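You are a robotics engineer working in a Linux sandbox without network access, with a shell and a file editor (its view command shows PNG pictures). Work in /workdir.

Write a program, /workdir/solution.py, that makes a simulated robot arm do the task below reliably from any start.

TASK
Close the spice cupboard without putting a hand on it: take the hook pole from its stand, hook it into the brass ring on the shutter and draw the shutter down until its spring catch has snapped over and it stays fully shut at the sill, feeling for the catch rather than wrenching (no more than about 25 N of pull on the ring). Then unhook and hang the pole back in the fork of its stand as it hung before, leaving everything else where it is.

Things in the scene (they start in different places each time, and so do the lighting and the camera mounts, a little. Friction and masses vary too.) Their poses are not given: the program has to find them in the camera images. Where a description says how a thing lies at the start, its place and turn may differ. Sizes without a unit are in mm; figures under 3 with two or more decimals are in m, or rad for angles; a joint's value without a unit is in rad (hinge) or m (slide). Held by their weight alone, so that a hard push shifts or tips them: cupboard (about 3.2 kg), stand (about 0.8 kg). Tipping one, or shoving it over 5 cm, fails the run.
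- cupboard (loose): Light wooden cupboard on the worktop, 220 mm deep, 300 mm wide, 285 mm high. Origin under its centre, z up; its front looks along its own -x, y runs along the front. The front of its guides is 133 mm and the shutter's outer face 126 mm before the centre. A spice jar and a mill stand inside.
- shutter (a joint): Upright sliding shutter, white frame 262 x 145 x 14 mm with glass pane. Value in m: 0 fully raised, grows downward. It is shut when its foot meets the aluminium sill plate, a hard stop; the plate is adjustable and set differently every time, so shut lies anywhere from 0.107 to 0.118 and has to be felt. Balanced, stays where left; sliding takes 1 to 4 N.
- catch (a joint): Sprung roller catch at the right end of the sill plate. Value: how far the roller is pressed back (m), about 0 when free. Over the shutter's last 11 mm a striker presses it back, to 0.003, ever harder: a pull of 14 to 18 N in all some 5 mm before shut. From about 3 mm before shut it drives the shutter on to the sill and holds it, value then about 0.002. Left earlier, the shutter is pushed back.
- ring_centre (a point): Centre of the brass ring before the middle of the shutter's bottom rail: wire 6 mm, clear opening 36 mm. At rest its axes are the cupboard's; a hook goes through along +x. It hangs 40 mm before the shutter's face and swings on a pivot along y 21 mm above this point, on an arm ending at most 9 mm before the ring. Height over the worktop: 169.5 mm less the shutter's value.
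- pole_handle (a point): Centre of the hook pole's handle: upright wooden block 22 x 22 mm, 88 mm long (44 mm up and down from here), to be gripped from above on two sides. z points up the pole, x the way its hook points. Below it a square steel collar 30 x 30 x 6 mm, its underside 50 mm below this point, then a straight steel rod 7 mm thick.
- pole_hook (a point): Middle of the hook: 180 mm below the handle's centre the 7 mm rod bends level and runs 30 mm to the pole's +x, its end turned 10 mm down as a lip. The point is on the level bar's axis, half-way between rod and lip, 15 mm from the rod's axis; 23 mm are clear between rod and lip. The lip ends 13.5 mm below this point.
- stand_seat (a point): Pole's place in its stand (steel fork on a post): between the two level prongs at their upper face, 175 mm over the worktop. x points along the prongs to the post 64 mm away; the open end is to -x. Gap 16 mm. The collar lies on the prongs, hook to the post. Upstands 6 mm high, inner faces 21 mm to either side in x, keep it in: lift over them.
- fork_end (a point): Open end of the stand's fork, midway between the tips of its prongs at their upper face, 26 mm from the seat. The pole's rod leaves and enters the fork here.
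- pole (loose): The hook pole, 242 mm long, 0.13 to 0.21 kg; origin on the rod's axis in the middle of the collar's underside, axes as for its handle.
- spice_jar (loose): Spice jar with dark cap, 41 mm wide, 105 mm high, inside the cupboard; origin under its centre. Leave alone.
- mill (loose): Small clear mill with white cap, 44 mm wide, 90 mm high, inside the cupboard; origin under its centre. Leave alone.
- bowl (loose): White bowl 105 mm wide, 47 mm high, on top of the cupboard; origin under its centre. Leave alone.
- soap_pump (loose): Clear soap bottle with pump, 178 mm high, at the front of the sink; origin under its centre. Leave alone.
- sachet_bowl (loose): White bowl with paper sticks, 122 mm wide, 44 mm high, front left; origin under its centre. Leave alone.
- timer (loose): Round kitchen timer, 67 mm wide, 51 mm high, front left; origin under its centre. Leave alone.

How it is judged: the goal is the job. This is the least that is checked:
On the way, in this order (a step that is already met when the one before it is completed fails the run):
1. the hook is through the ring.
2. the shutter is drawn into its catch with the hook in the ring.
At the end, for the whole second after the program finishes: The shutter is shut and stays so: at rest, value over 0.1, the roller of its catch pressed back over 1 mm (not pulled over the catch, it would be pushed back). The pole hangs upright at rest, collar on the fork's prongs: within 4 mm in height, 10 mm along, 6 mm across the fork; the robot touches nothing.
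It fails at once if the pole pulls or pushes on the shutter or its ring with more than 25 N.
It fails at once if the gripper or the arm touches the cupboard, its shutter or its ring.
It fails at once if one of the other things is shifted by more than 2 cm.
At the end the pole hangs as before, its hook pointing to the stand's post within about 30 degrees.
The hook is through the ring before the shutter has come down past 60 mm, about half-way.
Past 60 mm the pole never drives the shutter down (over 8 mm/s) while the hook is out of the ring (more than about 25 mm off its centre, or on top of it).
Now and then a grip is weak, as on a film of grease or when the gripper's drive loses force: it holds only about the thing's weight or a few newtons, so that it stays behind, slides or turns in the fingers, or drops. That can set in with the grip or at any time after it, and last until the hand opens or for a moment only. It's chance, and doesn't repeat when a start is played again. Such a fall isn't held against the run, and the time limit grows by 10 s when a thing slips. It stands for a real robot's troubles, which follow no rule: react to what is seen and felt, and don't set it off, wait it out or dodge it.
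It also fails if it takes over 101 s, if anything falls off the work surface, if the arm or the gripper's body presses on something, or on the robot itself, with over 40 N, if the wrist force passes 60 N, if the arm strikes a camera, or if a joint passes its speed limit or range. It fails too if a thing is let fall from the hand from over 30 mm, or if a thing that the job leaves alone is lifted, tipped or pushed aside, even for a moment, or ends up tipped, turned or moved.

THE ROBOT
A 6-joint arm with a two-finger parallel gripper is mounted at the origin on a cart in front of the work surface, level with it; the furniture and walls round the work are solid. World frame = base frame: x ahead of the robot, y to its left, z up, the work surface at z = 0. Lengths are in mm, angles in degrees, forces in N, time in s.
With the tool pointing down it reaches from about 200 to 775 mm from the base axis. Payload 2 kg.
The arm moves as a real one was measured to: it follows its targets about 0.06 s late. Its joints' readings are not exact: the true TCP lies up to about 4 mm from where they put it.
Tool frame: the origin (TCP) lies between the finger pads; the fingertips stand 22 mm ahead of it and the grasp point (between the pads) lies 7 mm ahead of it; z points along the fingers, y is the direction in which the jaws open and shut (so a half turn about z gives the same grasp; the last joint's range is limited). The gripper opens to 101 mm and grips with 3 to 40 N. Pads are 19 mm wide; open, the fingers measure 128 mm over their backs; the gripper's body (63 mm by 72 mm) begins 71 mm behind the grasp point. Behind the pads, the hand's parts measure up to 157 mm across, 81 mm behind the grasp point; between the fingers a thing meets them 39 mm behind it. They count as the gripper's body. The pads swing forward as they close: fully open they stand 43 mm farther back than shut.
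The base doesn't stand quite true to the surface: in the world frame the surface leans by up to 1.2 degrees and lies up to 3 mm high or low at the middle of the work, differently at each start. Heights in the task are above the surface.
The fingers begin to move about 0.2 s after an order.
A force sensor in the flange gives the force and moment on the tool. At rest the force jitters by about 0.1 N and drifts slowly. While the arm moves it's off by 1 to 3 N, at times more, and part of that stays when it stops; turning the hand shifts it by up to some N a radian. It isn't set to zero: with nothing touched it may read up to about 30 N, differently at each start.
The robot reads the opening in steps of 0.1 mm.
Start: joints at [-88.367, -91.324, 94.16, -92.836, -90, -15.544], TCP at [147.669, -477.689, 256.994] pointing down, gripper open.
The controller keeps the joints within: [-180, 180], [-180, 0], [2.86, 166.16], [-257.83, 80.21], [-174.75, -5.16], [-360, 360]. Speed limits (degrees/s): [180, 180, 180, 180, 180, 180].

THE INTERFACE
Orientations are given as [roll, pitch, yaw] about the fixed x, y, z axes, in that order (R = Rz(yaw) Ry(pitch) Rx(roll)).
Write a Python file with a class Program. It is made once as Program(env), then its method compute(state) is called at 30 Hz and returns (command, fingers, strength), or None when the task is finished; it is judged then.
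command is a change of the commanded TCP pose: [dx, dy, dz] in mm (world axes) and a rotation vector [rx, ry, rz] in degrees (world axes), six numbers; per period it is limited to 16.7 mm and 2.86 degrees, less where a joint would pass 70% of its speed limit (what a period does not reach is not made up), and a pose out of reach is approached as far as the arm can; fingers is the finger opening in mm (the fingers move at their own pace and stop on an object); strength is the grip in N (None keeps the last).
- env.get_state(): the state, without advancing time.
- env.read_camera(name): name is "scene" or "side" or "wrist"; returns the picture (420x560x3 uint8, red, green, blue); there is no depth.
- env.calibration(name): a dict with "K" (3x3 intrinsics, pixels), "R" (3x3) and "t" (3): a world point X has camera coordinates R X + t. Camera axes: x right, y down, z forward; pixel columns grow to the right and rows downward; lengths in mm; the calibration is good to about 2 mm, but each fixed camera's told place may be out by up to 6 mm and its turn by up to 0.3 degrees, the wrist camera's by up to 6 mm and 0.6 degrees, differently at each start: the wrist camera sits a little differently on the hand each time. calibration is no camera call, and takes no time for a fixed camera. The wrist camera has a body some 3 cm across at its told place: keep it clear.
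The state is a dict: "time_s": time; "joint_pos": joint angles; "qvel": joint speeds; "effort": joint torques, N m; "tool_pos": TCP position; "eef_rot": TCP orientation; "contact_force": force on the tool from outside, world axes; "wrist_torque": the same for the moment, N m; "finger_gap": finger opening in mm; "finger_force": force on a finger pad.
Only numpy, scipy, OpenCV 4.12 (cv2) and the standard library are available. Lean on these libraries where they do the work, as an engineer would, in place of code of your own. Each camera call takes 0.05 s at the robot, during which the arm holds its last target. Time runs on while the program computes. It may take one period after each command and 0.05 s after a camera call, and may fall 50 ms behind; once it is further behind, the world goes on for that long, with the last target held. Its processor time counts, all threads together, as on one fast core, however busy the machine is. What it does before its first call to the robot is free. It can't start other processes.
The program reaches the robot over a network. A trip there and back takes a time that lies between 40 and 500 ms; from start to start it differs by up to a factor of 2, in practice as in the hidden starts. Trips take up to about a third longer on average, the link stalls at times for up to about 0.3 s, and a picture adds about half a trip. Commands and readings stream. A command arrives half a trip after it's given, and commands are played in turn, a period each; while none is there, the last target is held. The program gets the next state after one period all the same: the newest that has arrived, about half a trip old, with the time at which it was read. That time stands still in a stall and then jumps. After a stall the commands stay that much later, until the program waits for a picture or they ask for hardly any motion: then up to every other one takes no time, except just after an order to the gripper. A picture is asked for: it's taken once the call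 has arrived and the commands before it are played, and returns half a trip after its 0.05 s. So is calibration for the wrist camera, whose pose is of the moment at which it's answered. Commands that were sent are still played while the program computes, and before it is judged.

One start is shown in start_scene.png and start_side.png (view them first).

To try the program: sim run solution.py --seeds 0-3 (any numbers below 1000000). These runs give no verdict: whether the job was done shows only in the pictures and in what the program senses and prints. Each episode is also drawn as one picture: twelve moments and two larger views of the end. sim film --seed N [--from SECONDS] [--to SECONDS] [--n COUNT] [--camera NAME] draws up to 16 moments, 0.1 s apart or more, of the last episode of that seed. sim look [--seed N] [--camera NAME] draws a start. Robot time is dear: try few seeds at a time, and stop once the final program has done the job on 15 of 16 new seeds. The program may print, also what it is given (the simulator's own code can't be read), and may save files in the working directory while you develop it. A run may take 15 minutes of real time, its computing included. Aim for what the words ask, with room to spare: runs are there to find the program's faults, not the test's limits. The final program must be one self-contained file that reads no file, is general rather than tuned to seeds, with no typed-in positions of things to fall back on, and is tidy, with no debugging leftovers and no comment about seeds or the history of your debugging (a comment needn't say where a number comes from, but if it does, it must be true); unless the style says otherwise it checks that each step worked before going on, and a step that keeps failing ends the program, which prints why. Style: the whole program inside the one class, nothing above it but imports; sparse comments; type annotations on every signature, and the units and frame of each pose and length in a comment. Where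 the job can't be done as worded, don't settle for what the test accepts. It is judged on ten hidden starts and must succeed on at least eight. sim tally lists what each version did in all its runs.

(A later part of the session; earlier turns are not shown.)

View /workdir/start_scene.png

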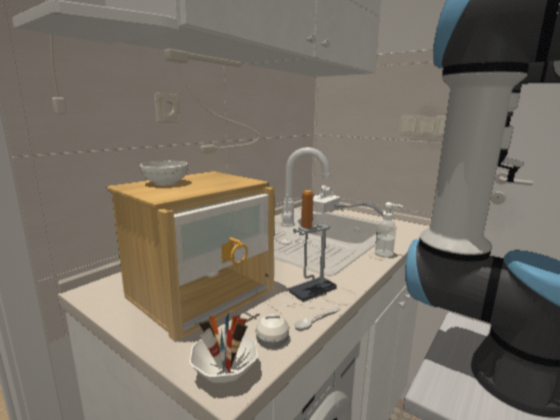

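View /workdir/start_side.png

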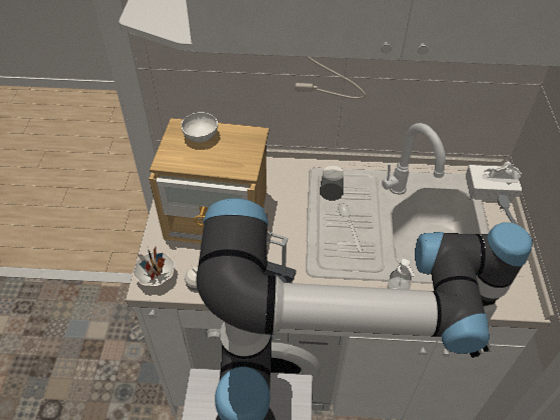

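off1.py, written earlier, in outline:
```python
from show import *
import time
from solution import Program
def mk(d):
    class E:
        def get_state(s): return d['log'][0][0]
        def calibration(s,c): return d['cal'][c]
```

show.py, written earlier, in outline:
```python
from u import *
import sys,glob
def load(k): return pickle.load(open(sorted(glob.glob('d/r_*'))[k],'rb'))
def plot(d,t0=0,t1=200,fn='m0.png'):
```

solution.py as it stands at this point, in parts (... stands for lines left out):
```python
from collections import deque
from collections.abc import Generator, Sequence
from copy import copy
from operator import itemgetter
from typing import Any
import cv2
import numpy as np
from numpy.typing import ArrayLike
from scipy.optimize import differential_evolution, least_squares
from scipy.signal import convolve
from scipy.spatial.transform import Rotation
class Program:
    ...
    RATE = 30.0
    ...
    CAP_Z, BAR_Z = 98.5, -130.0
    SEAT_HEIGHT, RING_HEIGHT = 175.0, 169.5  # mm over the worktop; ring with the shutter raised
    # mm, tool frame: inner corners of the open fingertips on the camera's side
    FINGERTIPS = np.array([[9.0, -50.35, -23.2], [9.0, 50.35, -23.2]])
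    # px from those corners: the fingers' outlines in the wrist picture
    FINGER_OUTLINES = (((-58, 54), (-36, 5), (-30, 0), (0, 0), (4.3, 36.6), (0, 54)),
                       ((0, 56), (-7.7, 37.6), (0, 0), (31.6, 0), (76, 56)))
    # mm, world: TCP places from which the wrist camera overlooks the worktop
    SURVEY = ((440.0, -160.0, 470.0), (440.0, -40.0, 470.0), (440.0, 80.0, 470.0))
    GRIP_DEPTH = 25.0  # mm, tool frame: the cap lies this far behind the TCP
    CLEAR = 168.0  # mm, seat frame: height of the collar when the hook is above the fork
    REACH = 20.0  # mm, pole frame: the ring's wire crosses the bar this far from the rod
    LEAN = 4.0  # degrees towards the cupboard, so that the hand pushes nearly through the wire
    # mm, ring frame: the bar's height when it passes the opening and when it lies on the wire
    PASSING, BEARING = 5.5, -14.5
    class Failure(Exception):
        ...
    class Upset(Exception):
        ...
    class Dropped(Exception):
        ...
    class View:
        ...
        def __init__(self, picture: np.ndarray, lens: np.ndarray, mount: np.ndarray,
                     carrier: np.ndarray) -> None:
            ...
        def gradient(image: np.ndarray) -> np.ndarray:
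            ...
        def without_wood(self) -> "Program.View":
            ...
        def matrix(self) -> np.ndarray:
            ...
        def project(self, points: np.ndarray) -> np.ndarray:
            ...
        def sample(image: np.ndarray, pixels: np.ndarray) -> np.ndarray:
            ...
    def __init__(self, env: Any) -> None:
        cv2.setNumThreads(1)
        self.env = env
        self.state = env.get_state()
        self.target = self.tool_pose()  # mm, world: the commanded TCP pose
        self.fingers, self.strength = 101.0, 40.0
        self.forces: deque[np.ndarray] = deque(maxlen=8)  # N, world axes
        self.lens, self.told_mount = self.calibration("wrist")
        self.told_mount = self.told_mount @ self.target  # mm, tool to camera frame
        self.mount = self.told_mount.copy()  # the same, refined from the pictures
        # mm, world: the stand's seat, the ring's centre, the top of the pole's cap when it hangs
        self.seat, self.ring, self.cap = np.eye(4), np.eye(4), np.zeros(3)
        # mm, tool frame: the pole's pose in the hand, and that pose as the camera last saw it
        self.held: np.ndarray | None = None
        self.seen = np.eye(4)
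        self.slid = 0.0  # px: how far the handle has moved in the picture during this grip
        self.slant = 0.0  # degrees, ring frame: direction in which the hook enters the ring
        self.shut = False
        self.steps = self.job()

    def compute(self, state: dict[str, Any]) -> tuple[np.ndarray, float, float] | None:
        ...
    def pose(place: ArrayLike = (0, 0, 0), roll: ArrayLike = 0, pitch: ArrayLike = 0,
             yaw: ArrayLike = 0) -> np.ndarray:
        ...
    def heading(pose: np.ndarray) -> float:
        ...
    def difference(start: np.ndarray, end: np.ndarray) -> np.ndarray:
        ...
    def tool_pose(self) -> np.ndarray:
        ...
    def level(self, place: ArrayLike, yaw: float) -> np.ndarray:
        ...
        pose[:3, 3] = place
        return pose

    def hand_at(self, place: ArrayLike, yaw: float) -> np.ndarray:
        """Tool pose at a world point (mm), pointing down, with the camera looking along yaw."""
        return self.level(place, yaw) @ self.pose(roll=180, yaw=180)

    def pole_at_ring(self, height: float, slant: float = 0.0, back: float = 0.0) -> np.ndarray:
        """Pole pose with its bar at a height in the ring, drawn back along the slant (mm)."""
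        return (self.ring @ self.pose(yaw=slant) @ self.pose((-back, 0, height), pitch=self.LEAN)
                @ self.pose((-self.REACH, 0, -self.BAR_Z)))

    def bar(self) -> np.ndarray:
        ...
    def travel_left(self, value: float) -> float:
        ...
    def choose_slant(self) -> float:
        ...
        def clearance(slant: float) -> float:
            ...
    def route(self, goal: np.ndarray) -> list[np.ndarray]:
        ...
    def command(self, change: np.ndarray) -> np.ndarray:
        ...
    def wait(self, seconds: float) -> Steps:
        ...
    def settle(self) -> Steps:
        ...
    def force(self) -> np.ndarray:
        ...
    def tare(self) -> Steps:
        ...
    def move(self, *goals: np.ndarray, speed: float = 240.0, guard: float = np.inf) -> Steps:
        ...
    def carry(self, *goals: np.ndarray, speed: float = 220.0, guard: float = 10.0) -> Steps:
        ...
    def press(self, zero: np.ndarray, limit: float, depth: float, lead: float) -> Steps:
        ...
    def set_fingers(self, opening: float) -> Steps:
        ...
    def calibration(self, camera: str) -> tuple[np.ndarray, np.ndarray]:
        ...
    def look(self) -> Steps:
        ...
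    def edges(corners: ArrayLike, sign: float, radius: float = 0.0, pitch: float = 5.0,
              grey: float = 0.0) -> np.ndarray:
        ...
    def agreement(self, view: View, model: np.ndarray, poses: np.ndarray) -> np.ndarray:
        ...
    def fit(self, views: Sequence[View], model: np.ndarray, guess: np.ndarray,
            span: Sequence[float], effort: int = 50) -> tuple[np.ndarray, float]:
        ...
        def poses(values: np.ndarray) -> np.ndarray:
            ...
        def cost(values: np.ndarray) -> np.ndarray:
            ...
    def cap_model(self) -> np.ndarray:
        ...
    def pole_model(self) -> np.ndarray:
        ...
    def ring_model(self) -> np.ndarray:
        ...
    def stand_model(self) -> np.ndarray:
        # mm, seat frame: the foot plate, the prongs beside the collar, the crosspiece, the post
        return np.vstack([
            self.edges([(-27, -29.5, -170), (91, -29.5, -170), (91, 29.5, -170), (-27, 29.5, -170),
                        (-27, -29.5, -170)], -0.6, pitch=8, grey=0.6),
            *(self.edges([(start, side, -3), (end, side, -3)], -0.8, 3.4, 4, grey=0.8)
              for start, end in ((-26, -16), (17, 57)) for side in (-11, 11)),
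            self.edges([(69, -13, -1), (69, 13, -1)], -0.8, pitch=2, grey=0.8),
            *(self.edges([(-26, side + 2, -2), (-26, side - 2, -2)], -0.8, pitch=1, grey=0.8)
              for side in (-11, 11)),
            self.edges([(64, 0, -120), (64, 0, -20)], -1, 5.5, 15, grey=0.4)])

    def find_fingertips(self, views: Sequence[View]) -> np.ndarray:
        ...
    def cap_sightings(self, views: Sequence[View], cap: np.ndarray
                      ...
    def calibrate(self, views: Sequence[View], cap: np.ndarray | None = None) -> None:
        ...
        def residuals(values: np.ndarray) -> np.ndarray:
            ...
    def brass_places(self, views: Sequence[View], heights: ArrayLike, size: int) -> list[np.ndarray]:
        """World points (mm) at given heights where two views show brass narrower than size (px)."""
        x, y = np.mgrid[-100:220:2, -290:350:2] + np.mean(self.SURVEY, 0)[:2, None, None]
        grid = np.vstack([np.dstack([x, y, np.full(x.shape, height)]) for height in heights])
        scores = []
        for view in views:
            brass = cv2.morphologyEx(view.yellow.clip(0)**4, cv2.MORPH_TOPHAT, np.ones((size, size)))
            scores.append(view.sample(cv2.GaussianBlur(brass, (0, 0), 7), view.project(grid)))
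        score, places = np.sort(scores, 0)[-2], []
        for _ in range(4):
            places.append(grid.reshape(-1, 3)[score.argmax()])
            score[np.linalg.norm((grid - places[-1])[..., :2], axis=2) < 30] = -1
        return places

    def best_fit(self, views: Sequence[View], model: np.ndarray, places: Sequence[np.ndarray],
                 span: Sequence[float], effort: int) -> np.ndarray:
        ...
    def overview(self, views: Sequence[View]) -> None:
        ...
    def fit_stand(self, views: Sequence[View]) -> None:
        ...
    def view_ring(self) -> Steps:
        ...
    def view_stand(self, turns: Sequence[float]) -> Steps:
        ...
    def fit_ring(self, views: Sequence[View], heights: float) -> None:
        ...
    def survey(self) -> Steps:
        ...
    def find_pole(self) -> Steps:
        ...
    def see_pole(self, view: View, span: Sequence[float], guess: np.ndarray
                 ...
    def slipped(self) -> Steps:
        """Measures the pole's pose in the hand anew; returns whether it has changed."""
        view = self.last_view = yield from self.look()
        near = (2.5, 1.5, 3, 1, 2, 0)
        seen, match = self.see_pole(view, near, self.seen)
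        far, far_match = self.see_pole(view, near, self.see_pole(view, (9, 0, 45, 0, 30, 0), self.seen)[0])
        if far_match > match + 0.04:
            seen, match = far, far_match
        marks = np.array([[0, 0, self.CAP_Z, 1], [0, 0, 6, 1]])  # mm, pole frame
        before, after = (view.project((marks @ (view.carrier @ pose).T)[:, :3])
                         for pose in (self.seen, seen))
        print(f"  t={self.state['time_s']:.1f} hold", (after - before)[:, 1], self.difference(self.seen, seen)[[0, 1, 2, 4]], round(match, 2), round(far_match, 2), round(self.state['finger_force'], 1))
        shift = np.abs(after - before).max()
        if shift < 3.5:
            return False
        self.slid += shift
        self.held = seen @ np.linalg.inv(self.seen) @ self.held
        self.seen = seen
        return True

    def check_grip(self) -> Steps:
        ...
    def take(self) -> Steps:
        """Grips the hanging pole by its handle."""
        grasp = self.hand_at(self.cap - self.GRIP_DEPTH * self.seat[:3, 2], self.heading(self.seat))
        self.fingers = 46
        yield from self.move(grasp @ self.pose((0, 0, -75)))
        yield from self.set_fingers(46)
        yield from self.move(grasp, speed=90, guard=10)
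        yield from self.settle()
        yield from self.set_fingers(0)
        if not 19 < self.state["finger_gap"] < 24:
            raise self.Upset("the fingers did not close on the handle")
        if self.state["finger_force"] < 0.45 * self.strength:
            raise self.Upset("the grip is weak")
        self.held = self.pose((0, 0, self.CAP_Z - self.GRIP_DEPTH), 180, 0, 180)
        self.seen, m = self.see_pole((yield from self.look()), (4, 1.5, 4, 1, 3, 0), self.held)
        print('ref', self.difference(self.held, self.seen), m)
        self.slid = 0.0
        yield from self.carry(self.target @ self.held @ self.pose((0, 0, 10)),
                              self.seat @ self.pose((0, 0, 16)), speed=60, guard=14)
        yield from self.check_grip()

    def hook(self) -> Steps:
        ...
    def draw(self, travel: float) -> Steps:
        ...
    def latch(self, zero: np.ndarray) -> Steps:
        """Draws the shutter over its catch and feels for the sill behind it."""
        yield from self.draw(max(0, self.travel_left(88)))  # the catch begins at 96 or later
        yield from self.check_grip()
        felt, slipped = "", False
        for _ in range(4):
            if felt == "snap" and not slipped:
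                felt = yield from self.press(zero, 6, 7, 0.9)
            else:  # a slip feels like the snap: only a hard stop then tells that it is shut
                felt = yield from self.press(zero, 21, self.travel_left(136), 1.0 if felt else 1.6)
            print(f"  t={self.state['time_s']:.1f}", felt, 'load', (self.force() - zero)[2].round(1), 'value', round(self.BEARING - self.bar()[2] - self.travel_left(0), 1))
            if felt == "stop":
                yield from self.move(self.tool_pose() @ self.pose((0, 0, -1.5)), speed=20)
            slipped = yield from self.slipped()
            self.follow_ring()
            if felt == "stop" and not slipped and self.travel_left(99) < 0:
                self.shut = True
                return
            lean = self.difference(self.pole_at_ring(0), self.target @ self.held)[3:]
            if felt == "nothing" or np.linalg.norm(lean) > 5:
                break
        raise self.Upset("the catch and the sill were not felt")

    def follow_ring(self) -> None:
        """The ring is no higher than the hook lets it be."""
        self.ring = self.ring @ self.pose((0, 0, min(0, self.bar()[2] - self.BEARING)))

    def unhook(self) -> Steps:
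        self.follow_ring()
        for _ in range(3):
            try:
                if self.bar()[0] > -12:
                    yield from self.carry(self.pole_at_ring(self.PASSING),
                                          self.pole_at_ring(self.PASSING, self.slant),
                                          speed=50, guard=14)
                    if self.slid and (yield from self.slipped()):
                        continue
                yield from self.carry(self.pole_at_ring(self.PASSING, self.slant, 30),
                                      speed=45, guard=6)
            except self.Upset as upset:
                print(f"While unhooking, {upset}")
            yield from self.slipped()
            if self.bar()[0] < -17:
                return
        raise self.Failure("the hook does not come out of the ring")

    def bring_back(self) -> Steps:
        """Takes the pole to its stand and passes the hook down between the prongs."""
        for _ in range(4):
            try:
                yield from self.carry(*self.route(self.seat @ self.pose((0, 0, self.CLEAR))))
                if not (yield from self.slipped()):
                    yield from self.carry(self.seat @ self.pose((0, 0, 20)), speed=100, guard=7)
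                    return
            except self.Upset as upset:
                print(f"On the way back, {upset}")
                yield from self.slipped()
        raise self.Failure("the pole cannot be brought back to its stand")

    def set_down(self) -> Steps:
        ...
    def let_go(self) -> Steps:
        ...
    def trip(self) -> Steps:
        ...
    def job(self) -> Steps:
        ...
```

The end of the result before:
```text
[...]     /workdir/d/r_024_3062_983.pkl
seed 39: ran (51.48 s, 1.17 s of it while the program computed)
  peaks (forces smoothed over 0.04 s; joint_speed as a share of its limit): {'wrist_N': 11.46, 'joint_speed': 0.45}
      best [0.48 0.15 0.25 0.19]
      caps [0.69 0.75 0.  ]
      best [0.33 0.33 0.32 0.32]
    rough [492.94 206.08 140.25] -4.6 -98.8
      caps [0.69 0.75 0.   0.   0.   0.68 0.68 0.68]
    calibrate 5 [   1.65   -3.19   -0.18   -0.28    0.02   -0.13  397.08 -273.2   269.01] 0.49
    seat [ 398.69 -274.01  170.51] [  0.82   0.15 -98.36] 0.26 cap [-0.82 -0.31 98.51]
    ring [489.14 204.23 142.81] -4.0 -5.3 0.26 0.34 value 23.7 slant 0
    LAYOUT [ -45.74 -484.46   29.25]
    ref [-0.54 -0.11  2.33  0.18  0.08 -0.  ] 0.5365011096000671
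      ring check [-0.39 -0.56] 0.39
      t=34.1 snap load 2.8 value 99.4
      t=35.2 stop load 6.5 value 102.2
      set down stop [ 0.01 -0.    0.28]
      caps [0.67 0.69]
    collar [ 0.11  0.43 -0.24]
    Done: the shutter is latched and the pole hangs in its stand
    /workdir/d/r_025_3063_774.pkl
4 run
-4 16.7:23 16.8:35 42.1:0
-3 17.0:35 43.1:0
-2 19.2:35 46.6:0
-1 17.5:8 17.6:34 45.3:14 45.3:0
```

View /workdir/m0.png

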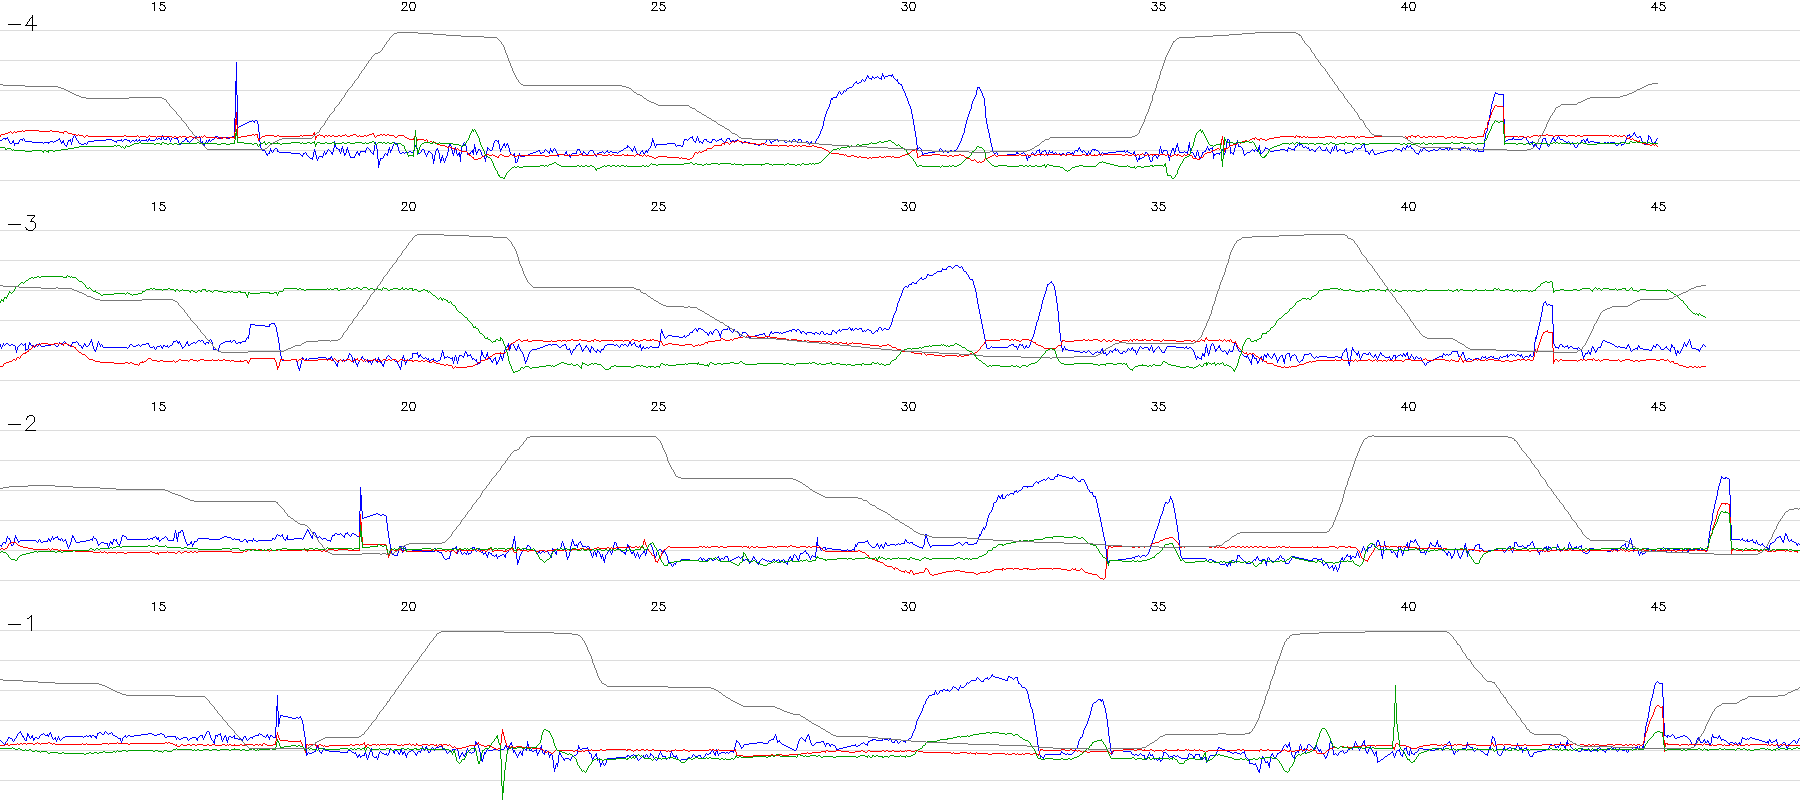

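```bash
cd /workdir; cat > off5.py <<'E'
from off1 import *
D=[]
for k in (11,12,13,14,15,16,17,18,21,22,23,24,25,26):
  d=load(k);p=mk(d)
  S=[s for s in d['shots'] if s[0]=='wrist'];n=[i for i,s in enumerate(S) if s[2]['finger_gap']<99][0]
  V=[p.View(im,p.lens,p.mount,p.pose(st['tool_pos'],*st['eef_rot'])) for c,im,st in S[:n]]
  p.cap=d['attr']['seat'][:3]@[0,0,98.5,1]
  import io,contextlib
  with contextlib.redirect_stdout(io.StringIO()): p.calibrate(V,p.cap)
  D.append((p,[v.without_wood() for v in V],d['attr']['seat']))
def model(p,x0=-27,x1=91,w=29.5,zb=-170,py=11,pz=-3,r=3.4):
  E=p.edges
  return np.vstack([E([(x0,-w,zb),(x1,-w,zb),(x1,w,zb),(x0,w,zb),(x0,-w,zb)],-.6,pitch=8,grey=.6),
   *(E([(a,s,pz),(b,s,pz)],-.8,r,4,grey=.8) for a,b in ((-26,-16),(17,57)) for s in (-py,py)),
   E([(69,-13,-1),(69,13,-1)],-.8,pitch=2,grey=.8),*(E([(-26,s+2,-2),(-26,s-2,-2)],-.8,pitch=1,grey=.8) for s in (-11,11)),E([(64,0,-120),(64,0,-20)],-1,5.5,15,grey=.4)])
for kw in ({},dict(x0=-25,x1=93),dict(x0=-26,x1=94),dict(x0=-24,x1=92),dict(x0=-25,x1=93,w=30.5),dict(x0=-25,x1=93,w=28.5),dict(x0=-25,x1=93,zb=-167),dict(x0=-25,x1=93,pz=-1.5),dict(x0=-25,x1=93,pz=-5),dict(x0=-25,x1=93,r=4),dict(x0=-25,x1=93,r=3)):
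  o=[]
  for p,V,s in D:
    T,m=p.fit(V,model(p,**kw),p.pose(p.cap-[0,0,98.5],yaw=p.heading(s)),(5,6,0,1.8,1.8,3),40)
    o.append([m*100,*(np.linalg.inv(T)@np.r_[p.cap,1])[:2],*Rot.from_matrix(T[:3,:3]).as_euler('xyz',degrees=True)[:2]])
  print(kw,np.mean(o,0),np.std(o,0))
E
python3 off5.py
```

```text
{} [32.88 -0.83 -1.26  0.17 -0.67] [4.68 1.97 0.95 0.76 0.66]
{'x0': -25, 'x1': 93} [32.68 -1.88 -1.12  0.2  -0.06] [4.68 1.82 0.89 0.75 0.67]
{'x0': -26, 'x1': 94} [32.86 -1.58 -1.19  0.19 -0.17] [4.77 2.02 0.96 0.77 0.73]
{'x0': -24, 'x1': 92} [31.62 -2.01 -1.23  0.17  0.02] [4.66 1.81 0.96 0.76 0.71]
{'x0': -25, 'x1': 93, 'w': 30.5} [33.6  -1.9  -1.15  0.23 -0.06] [4.8  1.83 0.95 0.72 0.68]
{'x0': -25, 'x1': 93, 'w': 28.5} [30.85 -1.69 -1.63 -0.01 -0.07] [4.54 1.8  1.01 0.82 0.72]
{'x0': -25, 'x1': 93, 'zb': -167} [32.74 -2.3  -1.53  0.02  0.17] [4.68 1.73 1.02 0.77 0.65]
{'x0': -25, 'x1': 93, 'pz': -1.5} [32.79 -1.9  -0.78  0.27 -0.05] [4.74 1.75 0.94 0.72 0.67]
{'x0': -25, 'x1': 93, 'pz': -5} [32.33 -2.06 -1.85  0.03 -0.01] [4.54 1.73 1.08 0.74 0.7 ]
{'x0': -25, 'x1': 93, 'r': 4} [32.2  -1.64 -1.58  0.11 -0.1 ] [4.52 1.88 0.93 0.72 0.7 ]
{'x0': -25, 'x1': 93, 'r': 3} [32.72 -1.98 -1.01  0.22 -0.03] [4.71 1.72 1.01 0.77 0.68]
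```

```bash
cd /workdir; sed -i 's/def model(p,/def model(p,xe=69,xp=64,/; s/(69,-13,-1),(69,13,-1)/(xe,-13,-1),(xe,13,-1)/; s/^for kw in .*/B=dict(w=30.3,pz=-1.5,r=3.2)\nfor kw in [dict(B,xe=xe,x0=x0,x1=x0+119.5) for xe in (69,70,71,72) for x0 in (-26,-24.5)]:/' off5.py; python3 off5.py
```

```text
{'w': 30.3, 'pz': -1.5, 'r': 3.2, 'xe': 69, 'x0': -26, 'x1': 93.5} [33.92 -1.8  -0.59  0.35 -0.15] [4.86 1.84 0.92 0.72 0.7 ]
{'w': 30.3, 'pz': -1.5, 'r': 3.2, 'xe': 69, 'x0': -24.5, 'x1': 95.0} [33.81 -2.61 -0.62  0.35  0.31] [4.85 1.65 0.88 0.73 0.66]
{'w': 30.3, 'pz': -1.5, 'r': 3.2, 'xe': 70, 'x0': -26, 'x1': 93.5} [33.97 -1.21 -0.62  0.36 -0.26] [4.88 2.15 0.86 0.72 0.72]
{'w': 30.3, 'pz': -1.5, 'r': 3.2, 'xe': 70, 'x0': -24.5, 'x1': 95.0} [33.93 -2.15 -0.65  0.33  0.24] [4.88 1.95 0.86 0.71 0.68]
{'w': 30.3, 'pz': -1.5, 'r': 3.2, 'xe': 71, 'x0': -26, 'x1': 93.5} [33.67 -0.55 -0.59  0.35 -0.38] [4.78 2.26 0.82 0.72 0.72]
{'w': 30.3, 'pz': -1.5, 'r': 3.2, 'xe': 71, 'x0': -24.5, 'x1': 95.0} [33.71 -1.43 -0.62  0.33  0.09] [4.81 2.22 0.86 0.7  0.71]
{'w': 30.3, 'pz': -1.5, 'r': 3.2, 'xe': 72, 'x0': -26, 'x1': 93.5} [33.07  0.17 -0.61  0.34 -0.53] [4.65 2.56 0.85 0.72 0.73]
{'w': 30.3, 'pz': -1.5, 'r': 3.2, 'xe': 72, 'x0': -24.5, 'x1': 95.0} [33.18 -0.82 -0.64  0.34 -0.01] [4.66 2.54 0.9  0.72 0.72]
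```

```bash
cd /workdir; python3 - <<'E'
s=open('solution.py').read()
s=s.replace("SURVEY = ((440.0, -160.0, 470.0), (440.0, -40.0, 470.0), (440.0, 80.0, 470.0))","SURVEY = tuple((440.0, y, 460.0) for y in (-225.0, -115.0, -5.0, 105.0))")
s=s.replace("np.mgrid[-100:220:2, -290:350:2]","np.mgrid[-100:220:2, -290:370:2]")
s=s.replace("""[(-27, -29.5, -170), (91, -29.5, -170), (91, 29.5, -170), (-27, 29.5, -170),
                        (-27, -29.5, -170)]""","""[(-25.5, -30, -170), (94.5, -30, -170), (94.5, 30, -170), (-25.5, 30, -170),
                        (-25.5, -30, -170)]""")
s=s.replace("(start, side, -3), (end, side, -3)], -0.8, 3.4","(start, side, -1.5), (end, side, -1.5)], -0.8, 3.2").replace("(69, -13, -1), (69, 13, -1)","(70, -13, -1), (70, 13, -1)")
s=s.replace("self.travel_left(99) < 0","self.travel_left(97) < 0")
open('solution.py','w').write(s)
E
cat > inj.txt <<'E'

_B1 = Program
class Program(_B1):
    WHEN, KIND, DUR = __ARGS__
    t0=None; over=False
    def compute(s, st):
        r=super().compute(st)
        if r is None: return r
        if s.t0 is None and s.held is not None:
            T=s.tool_pose()@s.held; a=(np.linalg.inv(s.seat)@T)[:3,3]; b=s.bar()
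            if eval(s.WHEN): s.t0=st['time_s']; s.n=0; print('INJECT',s.t0,a,b)
        if s.t0 is not None and not s.over:
            s.n+=1
            if r[1]>25 or s.n>s.DUR*30: s.over=True
            elif s.KIND=='loose': return r[0],23.0,r[2]
            else: return r[0],r[1],s.KIND
        return r
E
inj(){ (cat solution.py; sed "s|__ARGS__|$2|" inj.txt; cat wrap.txt) > dev_$1.py; sim run dev_$1.py --seeds $1 > o_$1.txt; }
declare -f inj > inj.sh
inj 40 '"np.hypot(*a[:2])>70","loose",0.6' ; inj 41 '"abs(b[1])<3 and b[2]<12","loose",0.6'; inj 42 '"s.shut","loose",0.8'; inj 43 '"a[2]>90","loose",0.6'
grep -h -v -e 'calibrate' -e caps -e best -e printed o_4[0-3].txt; python3 -c "
from show import *
ims=[]
for k in (-4,-3,-2,-1):
  S=load(k)['shots'];i=[j for j,s in enumerate(S) if s[0]=='scene'][0];ims.append(np.hstack([S[j][1][...,::-1] for j in (i-3,i-1,i)]))
cv2.imwrite('m.png',np.vstack(ims))"
```

View /workdir/m.png

```text
seed 40: ran (54.2 s, 1.01 s of it while the program computed)
  peaks (forces smoothed over 0.04 s; joint_speed as a share of its limit): {'wrist_N': 3.66, 'joint_speed': 0.47}
    rough [547.97 206.17 148.29] 1.4 -107.3
    seat [505.    32.61 174.49] [  -0.41   -0.54 -107.16] 0.41 cap [-0.37 -1.66 98.5 ]
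    ring [544.3  206.25 149.13] 1.1 0.3 0.29 0.42 value 18.3 slant 0
    LAYOUT [ -40.43 -173.61   23.79]
    ref [-1.38 -0.06 -0.79 -0.05 -1.11 -0.  ] 0.5355476140975952
      t=19.2 hold [-23.23 -10.54] [-0.83  0.3  18.48  0.35] 0.53 0.53 4.3
    Trying again: the pole slipped in the fingers
      t=19.6 hold [ 0.01 -0.4 ] [ 1.1  -0.31 -1.97 -0.13] 0.53 0.53 4.3
      set down nothing [-0.01  0.03 -6.52]
    collar [-0.72  0.07  1.05]
    ref [-2.49  0.13  1.64 -0.1  -0.88 -0.  ] 0.5357487797737122
      t=33.0 hold [-0.02  0.36] [ 0.43 -0.28 -1.57 -0.44] 0.54 0.54 35.1
    INJECT 36.0 [-69.74 -22.38 167.83] [ -35.41 -115.92   61.12]
    DROPPED 37.275
    ring [543.7  206.03 150.06] 0.6 0.1 0.53 0.62 value 17.4 slant 0
    collar None
    Stopped: the pole is not in its stand
    /workdir/d/r_027_3210_49.pkl
seed 40 drawn, picture: /workdir/pics/film_32_40.png
1 run
seed 41: ran (39.23 s, 0.98 s of it while the program computed)
  peaks (forces smoothed over 0.04 s; joint_speed as a share of its limit): {'wrist_N': 4.58, 'joint_speed': 0.47}
    rough [517.64  52.62 139.62] 7.0 -94.6
    seat [421.37 -93.02 175.39] [  0.43  -1.04 -94.81] 0.4 cap [ 0.91 -1.09 98.49]
    ring [512.94  51.58 140.18] 7.1 6.1 0.43 0.48 value 27.5 slant 0
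    LAYOUT [-106.35 -134.66   33.05]
    ref [-0.61 -0.73 -1.49  0.38 -1.09  0.  ] 0.5276811718940735
      t=18.6 hold [ 0.08 -0.54] [-0.03  0.67  0.96  0.42] 0.53 0.53 34.8
    INJECT 22.75 [-144.66   38.4   106.73] [-30.47   0.05   8.68]
      t=23.0 hold [0.1  0.72] [-0.76  0.43  0.67 -0.12] 0.58 0.58 34.8
    DROPPED 24.0
    ring [512.67  51.65 140.61] 6.2 6.2 0.54 0.59 value 27.1 slant 0
    collar None
    Stopped: the pole is not in its stand
    /workdir/d/r_028_3239_407.pkl
seed 41 drawn, picture: /workdir/pics/film_33_41.png
1 run
seed 42: ran (50.11 s, 1.18 s of it while the program computed)
  peaks (forces smoothed over 0.04 s; joint_speed as a share of its limit): {'wrist_N': 11.99, 'joint_speed': 0.47}
    rough [498.11  93.92 156.96] 10.4 -97.4
    seat [427.51 -55.92 177.15] [ -0.18   0.67 -97.22] 0.37 cap [-1.83 -0.84 98.46]
    ring [498.4   93.79 158.45] 10.4 10.0 0.4 0.5 value 14.9 slant 0
    LAYOUT [ -95.72 -134.95   20.37]
    ref [-0.65 -0.77 -0.48  0.48 -1.05  0.  ] 0.4791058301925659
      t=19.3 hold [-0.04  1.19] [-1.75  0.97  2.05 -0.09] 0.49 0.49 35.0
      t=23.9 hold [0.77 0.52] [-0.62  0.94  0.63  0.14] 0.55 0.55 35.0
      t=26.7 hold [0.17 0.32] [-0.46  0.94  0.55  0.03] 0.56 0.56 35.4
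      ring check [ 1.61 -0.23] 0.37
      t=28.9 hold [0.71 0.16] [ 0.5   0.87 -1.35 -0.13] 0.59 0.59 35.5
      t=33.7 snap load 3.5 value 109.7
      t=34.1 hold [0.51 0.57] [-0.48  0.86  0.2  -0.04] 0.58 0.58 35.1
      t=34.7 stop load 6.2 value 112.6
      t=35.4 hold [0.55 0.54] [-0.35  0.95 -0.04 -0.07] 0.58 0.58 35.1
    INJECT 35.2167 [-153.84   41.46   -0.13] [  0.27  -0.02 -14.43]
    DROPPED 36.775
    collar None
    Stopped: the pole is not in its stand
    /workdir/d/r_029_3261_555.pkl
seed 42 drawn, picture: /workdir/pics/film_34_42.png
1 run
seed 43: ran (71.86 s, 1.51 s of it while the program computed)
  peaks (forces smoothed over 0.04 s; joint_speed as a share of its limit): {'wrist_N': 10.9, 'joint_speed': 0.55}
    rough [491.9  181.58 146.02] 0.1 -97.7
    seat [532.57 -27.58 175.44] [  0.69   0.01 -97.85] 0.43 cap [-0.07  0.89 98.5 ]
    ring [490.89 180.51 147.94] -1.0 -2.3 0.28 0.37 value 21.2 slant 0
    LAYOUT [  50.42 -206.25   26.69]
    ref [-1.31 -0.71 -1.33  0.39 -1.7   0.01] 0.5364759564399719
      t=20.6 hold [ 0.31 -0.98] [-0.13  0.26  1.95  0.84] 0.51 0.51 34.7
    INJECT 21.9583 [ 0.   -0.1  91.54] [  48.33 -226.14  -11.77]
    DROPPED 23.2417
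    ring [490.54 180.61 148.56] -2.3 -2.5 0.56 0.6 value 20.6 slant 0
    collar [-4.34  3.64  0.04]
    ref [-0.64 -0.16 -1.11  0.02 -1.11  0.  ] 0.49363192915916443
      t=41.3 hold [-0.12  0.05] [-0.13  0.01  0.23 -0.01] 0.5 0.5 33.9
      t=45.8 hold [-2.41  0.  ] [-0.95  0.1   2.09 -0.3 ] 0.57 0.57 42.9
      t=48.6 hold [-2.26  0.04] [-0.39  0.19  0.7  -0.52] 0.58 0.58 43.2
      ring check [1.53 0.23] 0.34
      t=50.7 hold [-2.19 -0.08] [-0.44  0.1   1.03 -0.4 ] 0.59 0.59 43.1
      t=55.4 snap load 2.7 value 110.1
      t=55.7 hold [-2.29 -0.15] [-0.51  0.17  1.29 -0.35] 0.59 0.59 42.9
      t=56.4 stop load 6.7 value 112.7
      t=57.3 hold [-2.21 -0.05] [-0.77  0.13  1.76 -0.28] 0.59 0.58 43.0
      t=59.4 hold [-2.47 -0.05] [-1.14  0.24  2.63 -0.2 ] 0.57 0.57 43.0
      t=62.6 hold [-2.6 -0. ] [-1.09  0.49  2.42 -0.29] 0.56 0.56 42.9
      t=64.9 hold [-2.46 -0.08] [-1.05 -0.09  2.46 -0.22] 0.51 0.51 42.9
      set down stop [ 0.03 -0.06  1.41]
    collar [-0.36  0.97  0.11]
    Done: the shutter is latched and the pole hangs in its stand
    /workdir/d/r_030_3283_706.pkl
seed 43 drawn, picture: /workdir/pics/film_35_43.png
1 run
```

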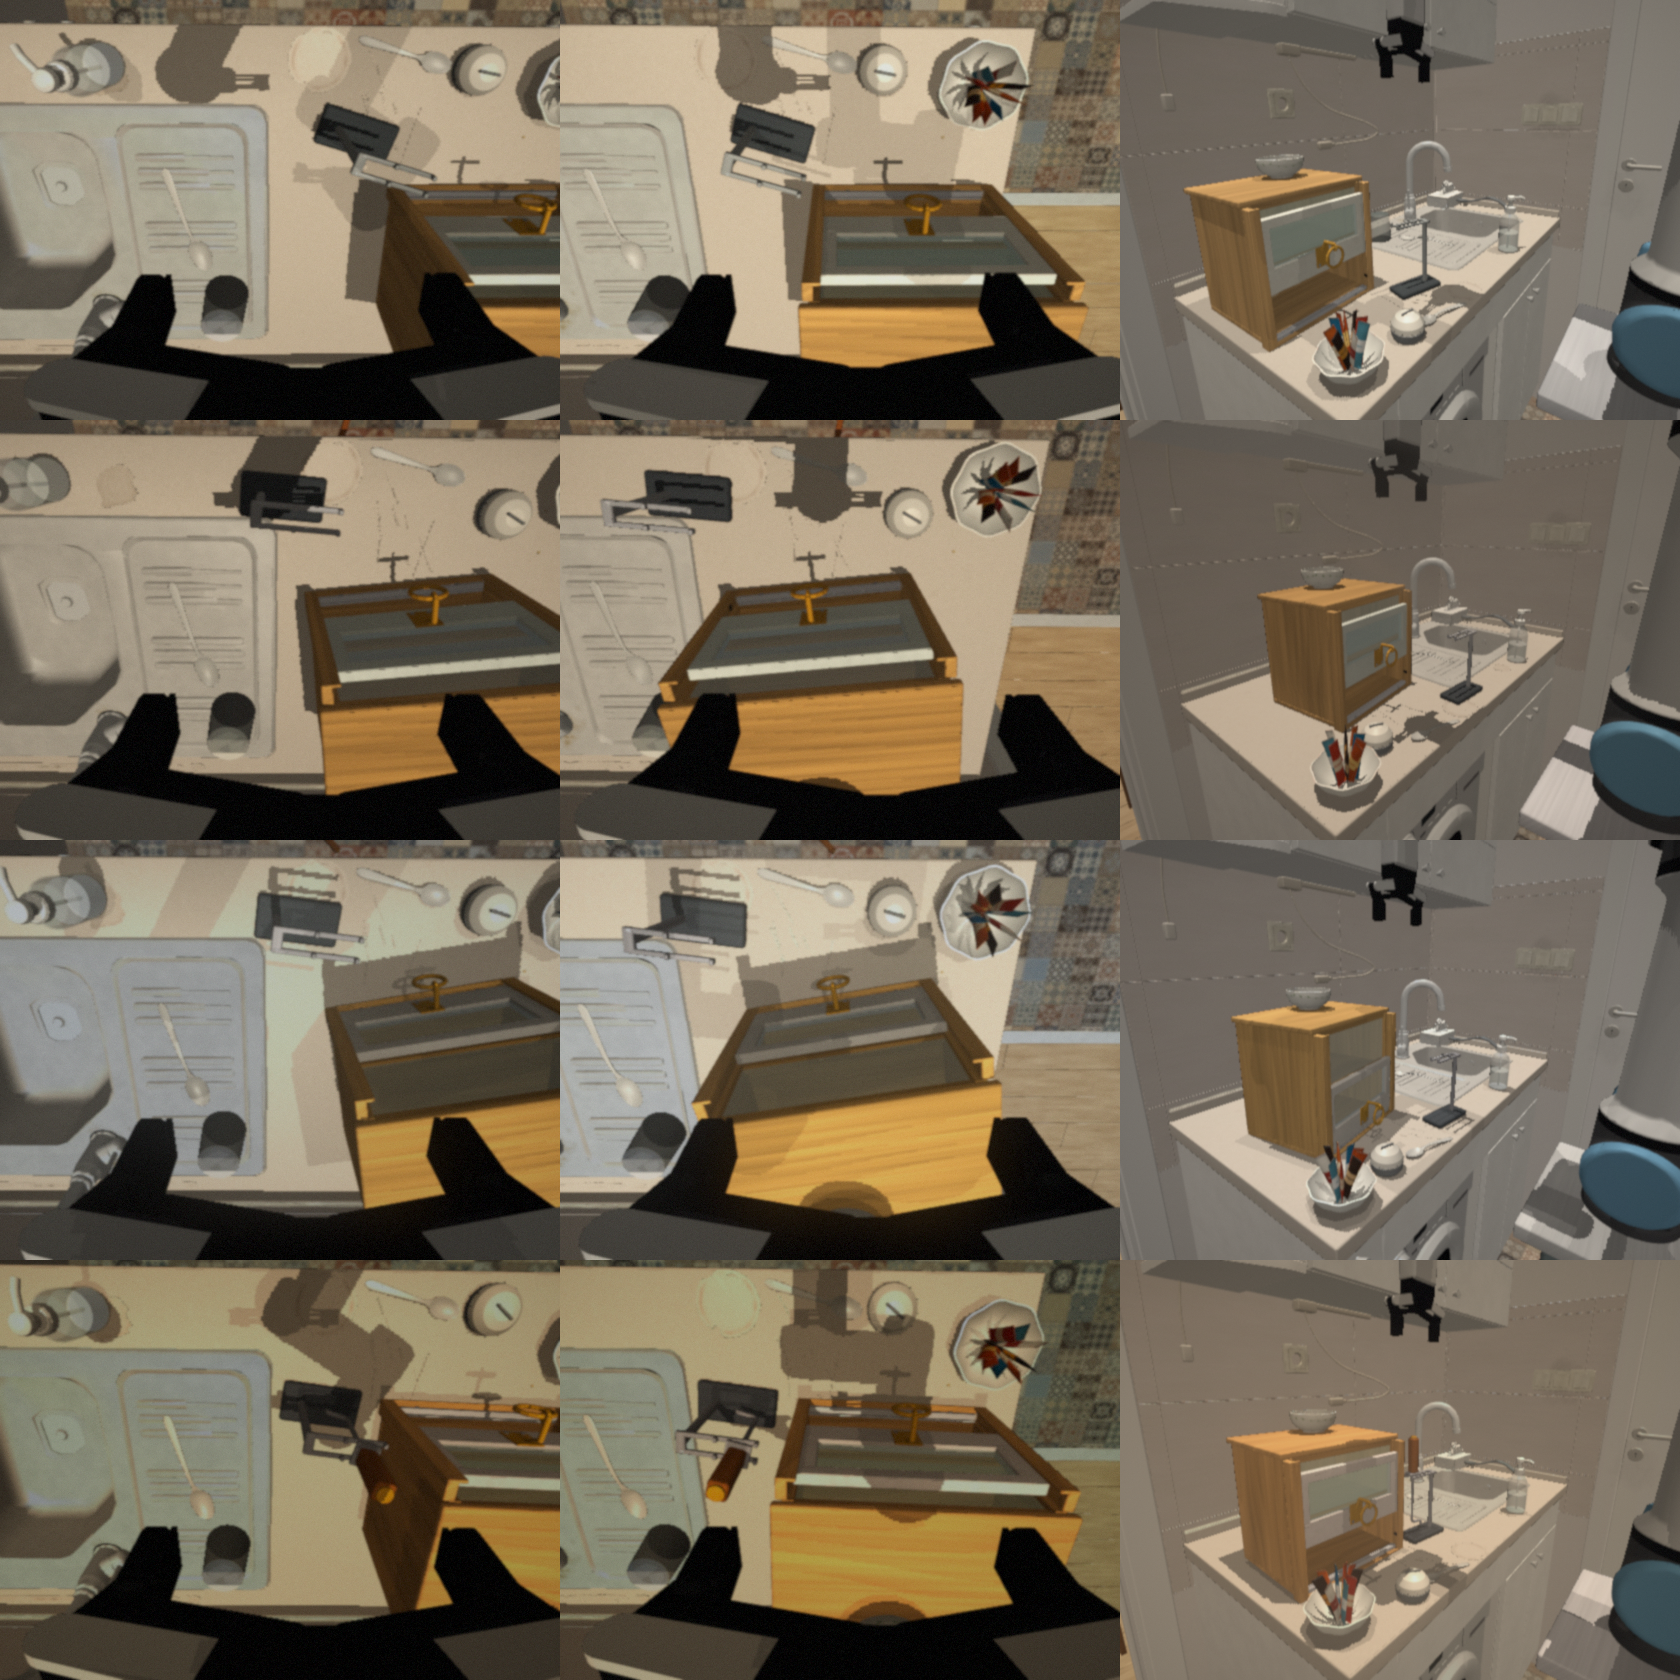

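```bash
cd /workdir; python3 - <<'E'
s=open('solution.py').read()
def sub(a,b,new):
    global s
    i=s.index(a);j=s.index(b,i) if b else len(s);s=s[:i]+new+s[j:]
sub("    def pole_at_ring(","    def bar(",'''    def pole_at_ring(self, height: float, slant: float = 0.0, back: float = 0.0,
                     lean: float = LEAN) -> np.ndarray:
        """Pole pose with its bar at a height in the ring, drawn back along the slant (mm)."""
        return (self.ring @ self.pose(yaw=slant) @ self.pose((-back, 0, height), pitch=lean)
                @ self.pose((-self.REACH, 0, -self.BAR_Z)))

''')
s=s.replace("""        self.seen = np.eye(4)
""","""        self.seen = np.eye(4)
        self.grip = self.pose((0, 0, self.CAP_Z - self.GRIP_DEPTH), 180, 0, 180)  # as it should be
""")
s=s.replace("self.held = self.pose((0, 0, self.CAP_Z - self.GRIP_DEPTH), 180, 0, 180)","self.held = self.grip")
sub("    def unhook(","    def bring_back(",'''    def regrip_in_ring(self) -> Steps:
        """Balances the pole on the ring's wire and takes a fresh grip on it."""
        print("The pole stays behind in the ring: gripping it again")
        balanced = self.pole_at_ring(self.BEARING, lean=8.5)
        yield from self.move(balanced @ np.linalg.inv(self.grip), speed=40, guard=14)
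        yield from self.settle()
        self.fingers = 30
        yield from self.wait(0.13)
        self.fingers = 0
        yield from self.wait(0.5)
        self.seen, self.held = self.grip @ np.linalg.inv(self.held) @ self.seen, self.grip
        yield from self.slipped()

    def unhook(self) -> Steps:
        for _ in range(4):
            try:
                if self.bar()[0] > -12:
                    self.follow_ring()
                    yield from self.carry(self.pole_at_ring(self.PASSING),
                                          self.pole_at_ring(self.PASSING, self.slant),
                                          speed=50, guard=14)
                    if (yield from self.slipped()):
                        if self.bar()[2] < self.BEARING + 8:
                            yield from self.regrip_in_ring()
                        continue
                yield from self.carry(self.pole_at_ring(self.PASSING, self.slant, 30),
                                      speed=45, guard=6)
            except self.Upset as upset:
                print(f"While unhooking, {upset}")
            yield from self.slipped()
            if self.bar()[0] < -17:
                return
        raise self.Failure("the hook does not come out of the ring")

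''')
s=s.replace("(9, 0, 45, 0, 30, 0)","(12, 0, 45, 0, 30, 0)")
open('solution.py','w').write(s)
t=open('inj.txt').read().replace("            else: return r[0],r[1],s.KIND","            elif s.KIND>20: return r[0],s.KIND,r[2]\n            else: return r[0],r[1],s.KIND")
open('inj.txt','w').write(t)
E
. ./inj.sh; inj 44 '"s.shut",21.9,99' & inj 45 '"s.travel_left(95)<12 and b[2]<-20",3,99'; wait; grep -h -v -e 'calibrate' -e caps -e best -e printed o_4[45].txt
```

```text
seed 44: ran (50.68 s, 1.34 s of it while the program computed)
  peaks (forces smoothed over 0.04 s; joint_speed as a share of its limit): {'wrist_N': 11.56, 'joint_speed': 0.47}
    rough [558.47 147.65 142.73] -5.1 -93.8
    seat [504.92  -8.05 170.91] [  0.94  -0.61 -94.14] 0.33 cap [ 0.38  0.72 98.5 ]
    ring [553.69 147.5  143.39] -5.1 -6.6 0.34 0.45 value 20.9 slant 0
    LAYOUT [ -30.18 -160.39   26.43]
    ref [-1.75  0.48 -0.72 -0.45 -1.56 -0.01] 0.49420270323753357
      t=19.9 hold [-0.17  0.29] [ 0.16  0.02 -0.84 -0.32] 0.5 0.5 34.8
      t=24.5 hold [-4.55 -2.7 ] [ 0.57 -0.32  2.67  0.28] 0.56 0.56 44.7
      t=27.3 hold [-0.24 -0.37] [ 0.43  0.04 -0.41  0.  ] 0.55 0.55 44.9
      ring check [ 0.03 -0.25] 0.38
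      t=29.3 hold [-0.27 -0.12] [-0.11  0.06  0.43  0.05] 0.58 0.58 44.9
      t=34.0 snap load 4.1 value 108.1
      t=34.4 hold [-0.32 -0.18] [-0.07  0.03  0.43  0.06] 0.57 0.57 44.7
      t=35.2 stop load 6.5 value 110.9
      t=35.9 hold [ 0.2  -0.08] [ 0.45 -0.09 -0.89 -0.08] 0.57 0.58 44.8
    INJECT 35.7083 [-159.18   26.38    1.48] [  0.36   0.03 -14.5 ]
      t=37.0 hold [0.38 0.66] [-0.47  0.06  0.04 -0.15] 0.57 0.57 1.8
      t=38.4 hold [0.46 0.01] [ 0.23 -0.02 -0.51  0.03] 0.56 0.56 1.8
      t=41.1 hold [-0.23  0.  ] [-0.42  0.15  0.96  0.12] 0.52 0.52 1.8
      t=43.3 hold [-0.1   0.88] [-0.52 -0.05 -0.22 -0.42] 0.49 0.49 1.8
      set down stop [0.02 0.01 0.47]
    collar [0.31 0.81 0.07]
    Done: the shutter is latched and the pole hangs in its stand
    /workdir/d/r_031_3343_915.pkl
seed 44 drawn, picture: /workdir/pics/film_36_44.png
1 run
seed 45: ran (97.54 s, 2.06 s of it while the program computed)
  peaks (forces smoothed over 0.04 s; joint_speed as a share of its limit): {'wrist_N': 11.78, 'joint_speed': 0.47}
    rough [513.42  99.88 130.74] 8.9 -104.4
    seat [437.58 -15.85 176.89] [  -0.27   -0.22 -104.3 ] 0.41 cap [ 0.42 -0.41 98.5 ]
    ring [512.64  99.1  130.15] 8.9 8.1 0.39 0.51 value 40.5 slant 0
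    LAYOUT [ -90.71 -103.39   46.02]
    ref [-0.49 -0.01 -1.   -0.04 -0.82 -0.  ] 0.5489546060562134
      t=18.7 hold [-0.5  -0.07] [-0.69  0.1   1.62  0.2 ] 0.56 0.56 34.9
      t=23.4 hold [-0.29  0.26] [-0.44  0.03  0.56 -0.08] 0.6 0.6 34.9
      t=26.1 hold [-0.31  0.27] [-0.27  0.08  0.16 -0.17] 0.6 0.6 35.2
      ring check [0.88 0.59] 0.38
      t=27.5 hold [-0.55  0.24] [-0.09 -0.02 -0.22 -0.31] 0.6 0.6 35.2
    INJECT 28.5917 [-126.47   34.39   17.3 ] [  0.11  -0.12 -20.27]
      t=36.7 nothing load 12.5 value 134.5
      t=37.3 hold [31.79 12.55] [  3.44   0.06 -23.8   -1.3 ] 0.58 0.58 0.0
    Trying again: the catch and the sill were not felt
      t=37.6 hold [-0.11  0.06] [-0.3   0.02  0.54  0.08] 0.58 0.58 0.0
      t=38.6 hold [-13.55  -4.02] [ 0.94 -0.35  2.76 -1.36] 0.58 0.59 3.7
      t=39.4 hold [-0.45 -0.1 ] [-1.18  0.09  2.62  0.5 ] 0.59 0.59 3.7
      t=40.8 hold [-2.57  1.62] [-2.47 -0.02  2.83 -0.64] 0.58 0.58 3.7
      t=43.9 hold [-2.54  1.74] [-2.54  0.37  2.81 -0.68] 0.56 0.57 3.7
      t=46.0 hold [-2.38  1.76] [-2.56  0.33  2.84 -0.63] 0.55 0.55 3.7
      set down stop [0.   0.03 4.72]
    ring [508.88  98.    72.22] 9.8 8.2 0.29 0.45 value 98.5 slant 0
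    collar [2.52 0.73 0.45]
    ref [-1.13  0.25  0.13 -0.2  -0.88 -0.  ] 0.5531071424484253
      t=59.5 hold [-16.59  -6.64] [-1.   -0.11 12.03 -0.12] 0.56 0.56 43.0
    Trying again: the pole slipped in the fingers
      t=59.7 hold [-0.2  -0.05] [-0.08  0.19  0.26  0.  ] 0.56 0.56 43.0
      set down stop [-0.03  0.05  1.18]
    collar [-0.    0.7   0.59]
    ref [-0.9   0.2   0.09 -0.16 -0.78 -0.  ] 0.5519741177558899
      t=70.0 hold [-0.27  0.35] [ 0.12 -0.14 -0.86 -0.4 ] 0.56 0.55 35.1
      t=75.2 hold [-0.13  0.37] [-0.25 -0.13 -0.04 -0.2 ] 0.6 0.6 35.1
      t=77.8 hold [-0.02  0.26] [ 0.12 -0.09 -0.67 -0.24] 0.6 0.6 35.1
      ring check [1.6  0.85] 0.44
      t=78.4 hold [0.06 0.37] [-0.12 -0.1  -0.31 -0.19] 0.6 0.6 35.1
      t=81.4 snap load 1.2 value 112.9
      t=81.7 hold [-0.1   0.32] [-0.02 -0.07 -0.47 -0.25] 0.61 0.61 35.2
      t=82.5 stop load 6.4 value 115.4
      t=83.1 hold [-0.06  0.29] [-0.01 -0.09 -0.43 -0.22] 0.61 0.61 35.1
      t=84.1 hold [0.03 0.23] [-0.21 -0.09  0.1  -0.06] 0.6 0.6 35.1
      t=85.4 hold [-0.11  0.37] [-0.51 -0.16  0.53 -0.08] 0.6 0.59 35.1
      t=88.5 hold [0.1  0.09] [ 0.04 -0.15 -0.22 -0.05] 0.57 0.57 35.1
      t=90.6 hold [0.01 0.09] [-0.01 -0.01 -0.11 -0.06] 0.56 0.56 35.1
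      set down stop [-0.02 -0.01  0.77]
    collar [0.09 0.3  0.5 ]
    Done: the shutter is latched and the pole hangs in its stand
    /workdir/d/r_032_3346_871.pkl
seed 45 drawn, picture: /workdir/pics/film_37_45.png
1 run
```

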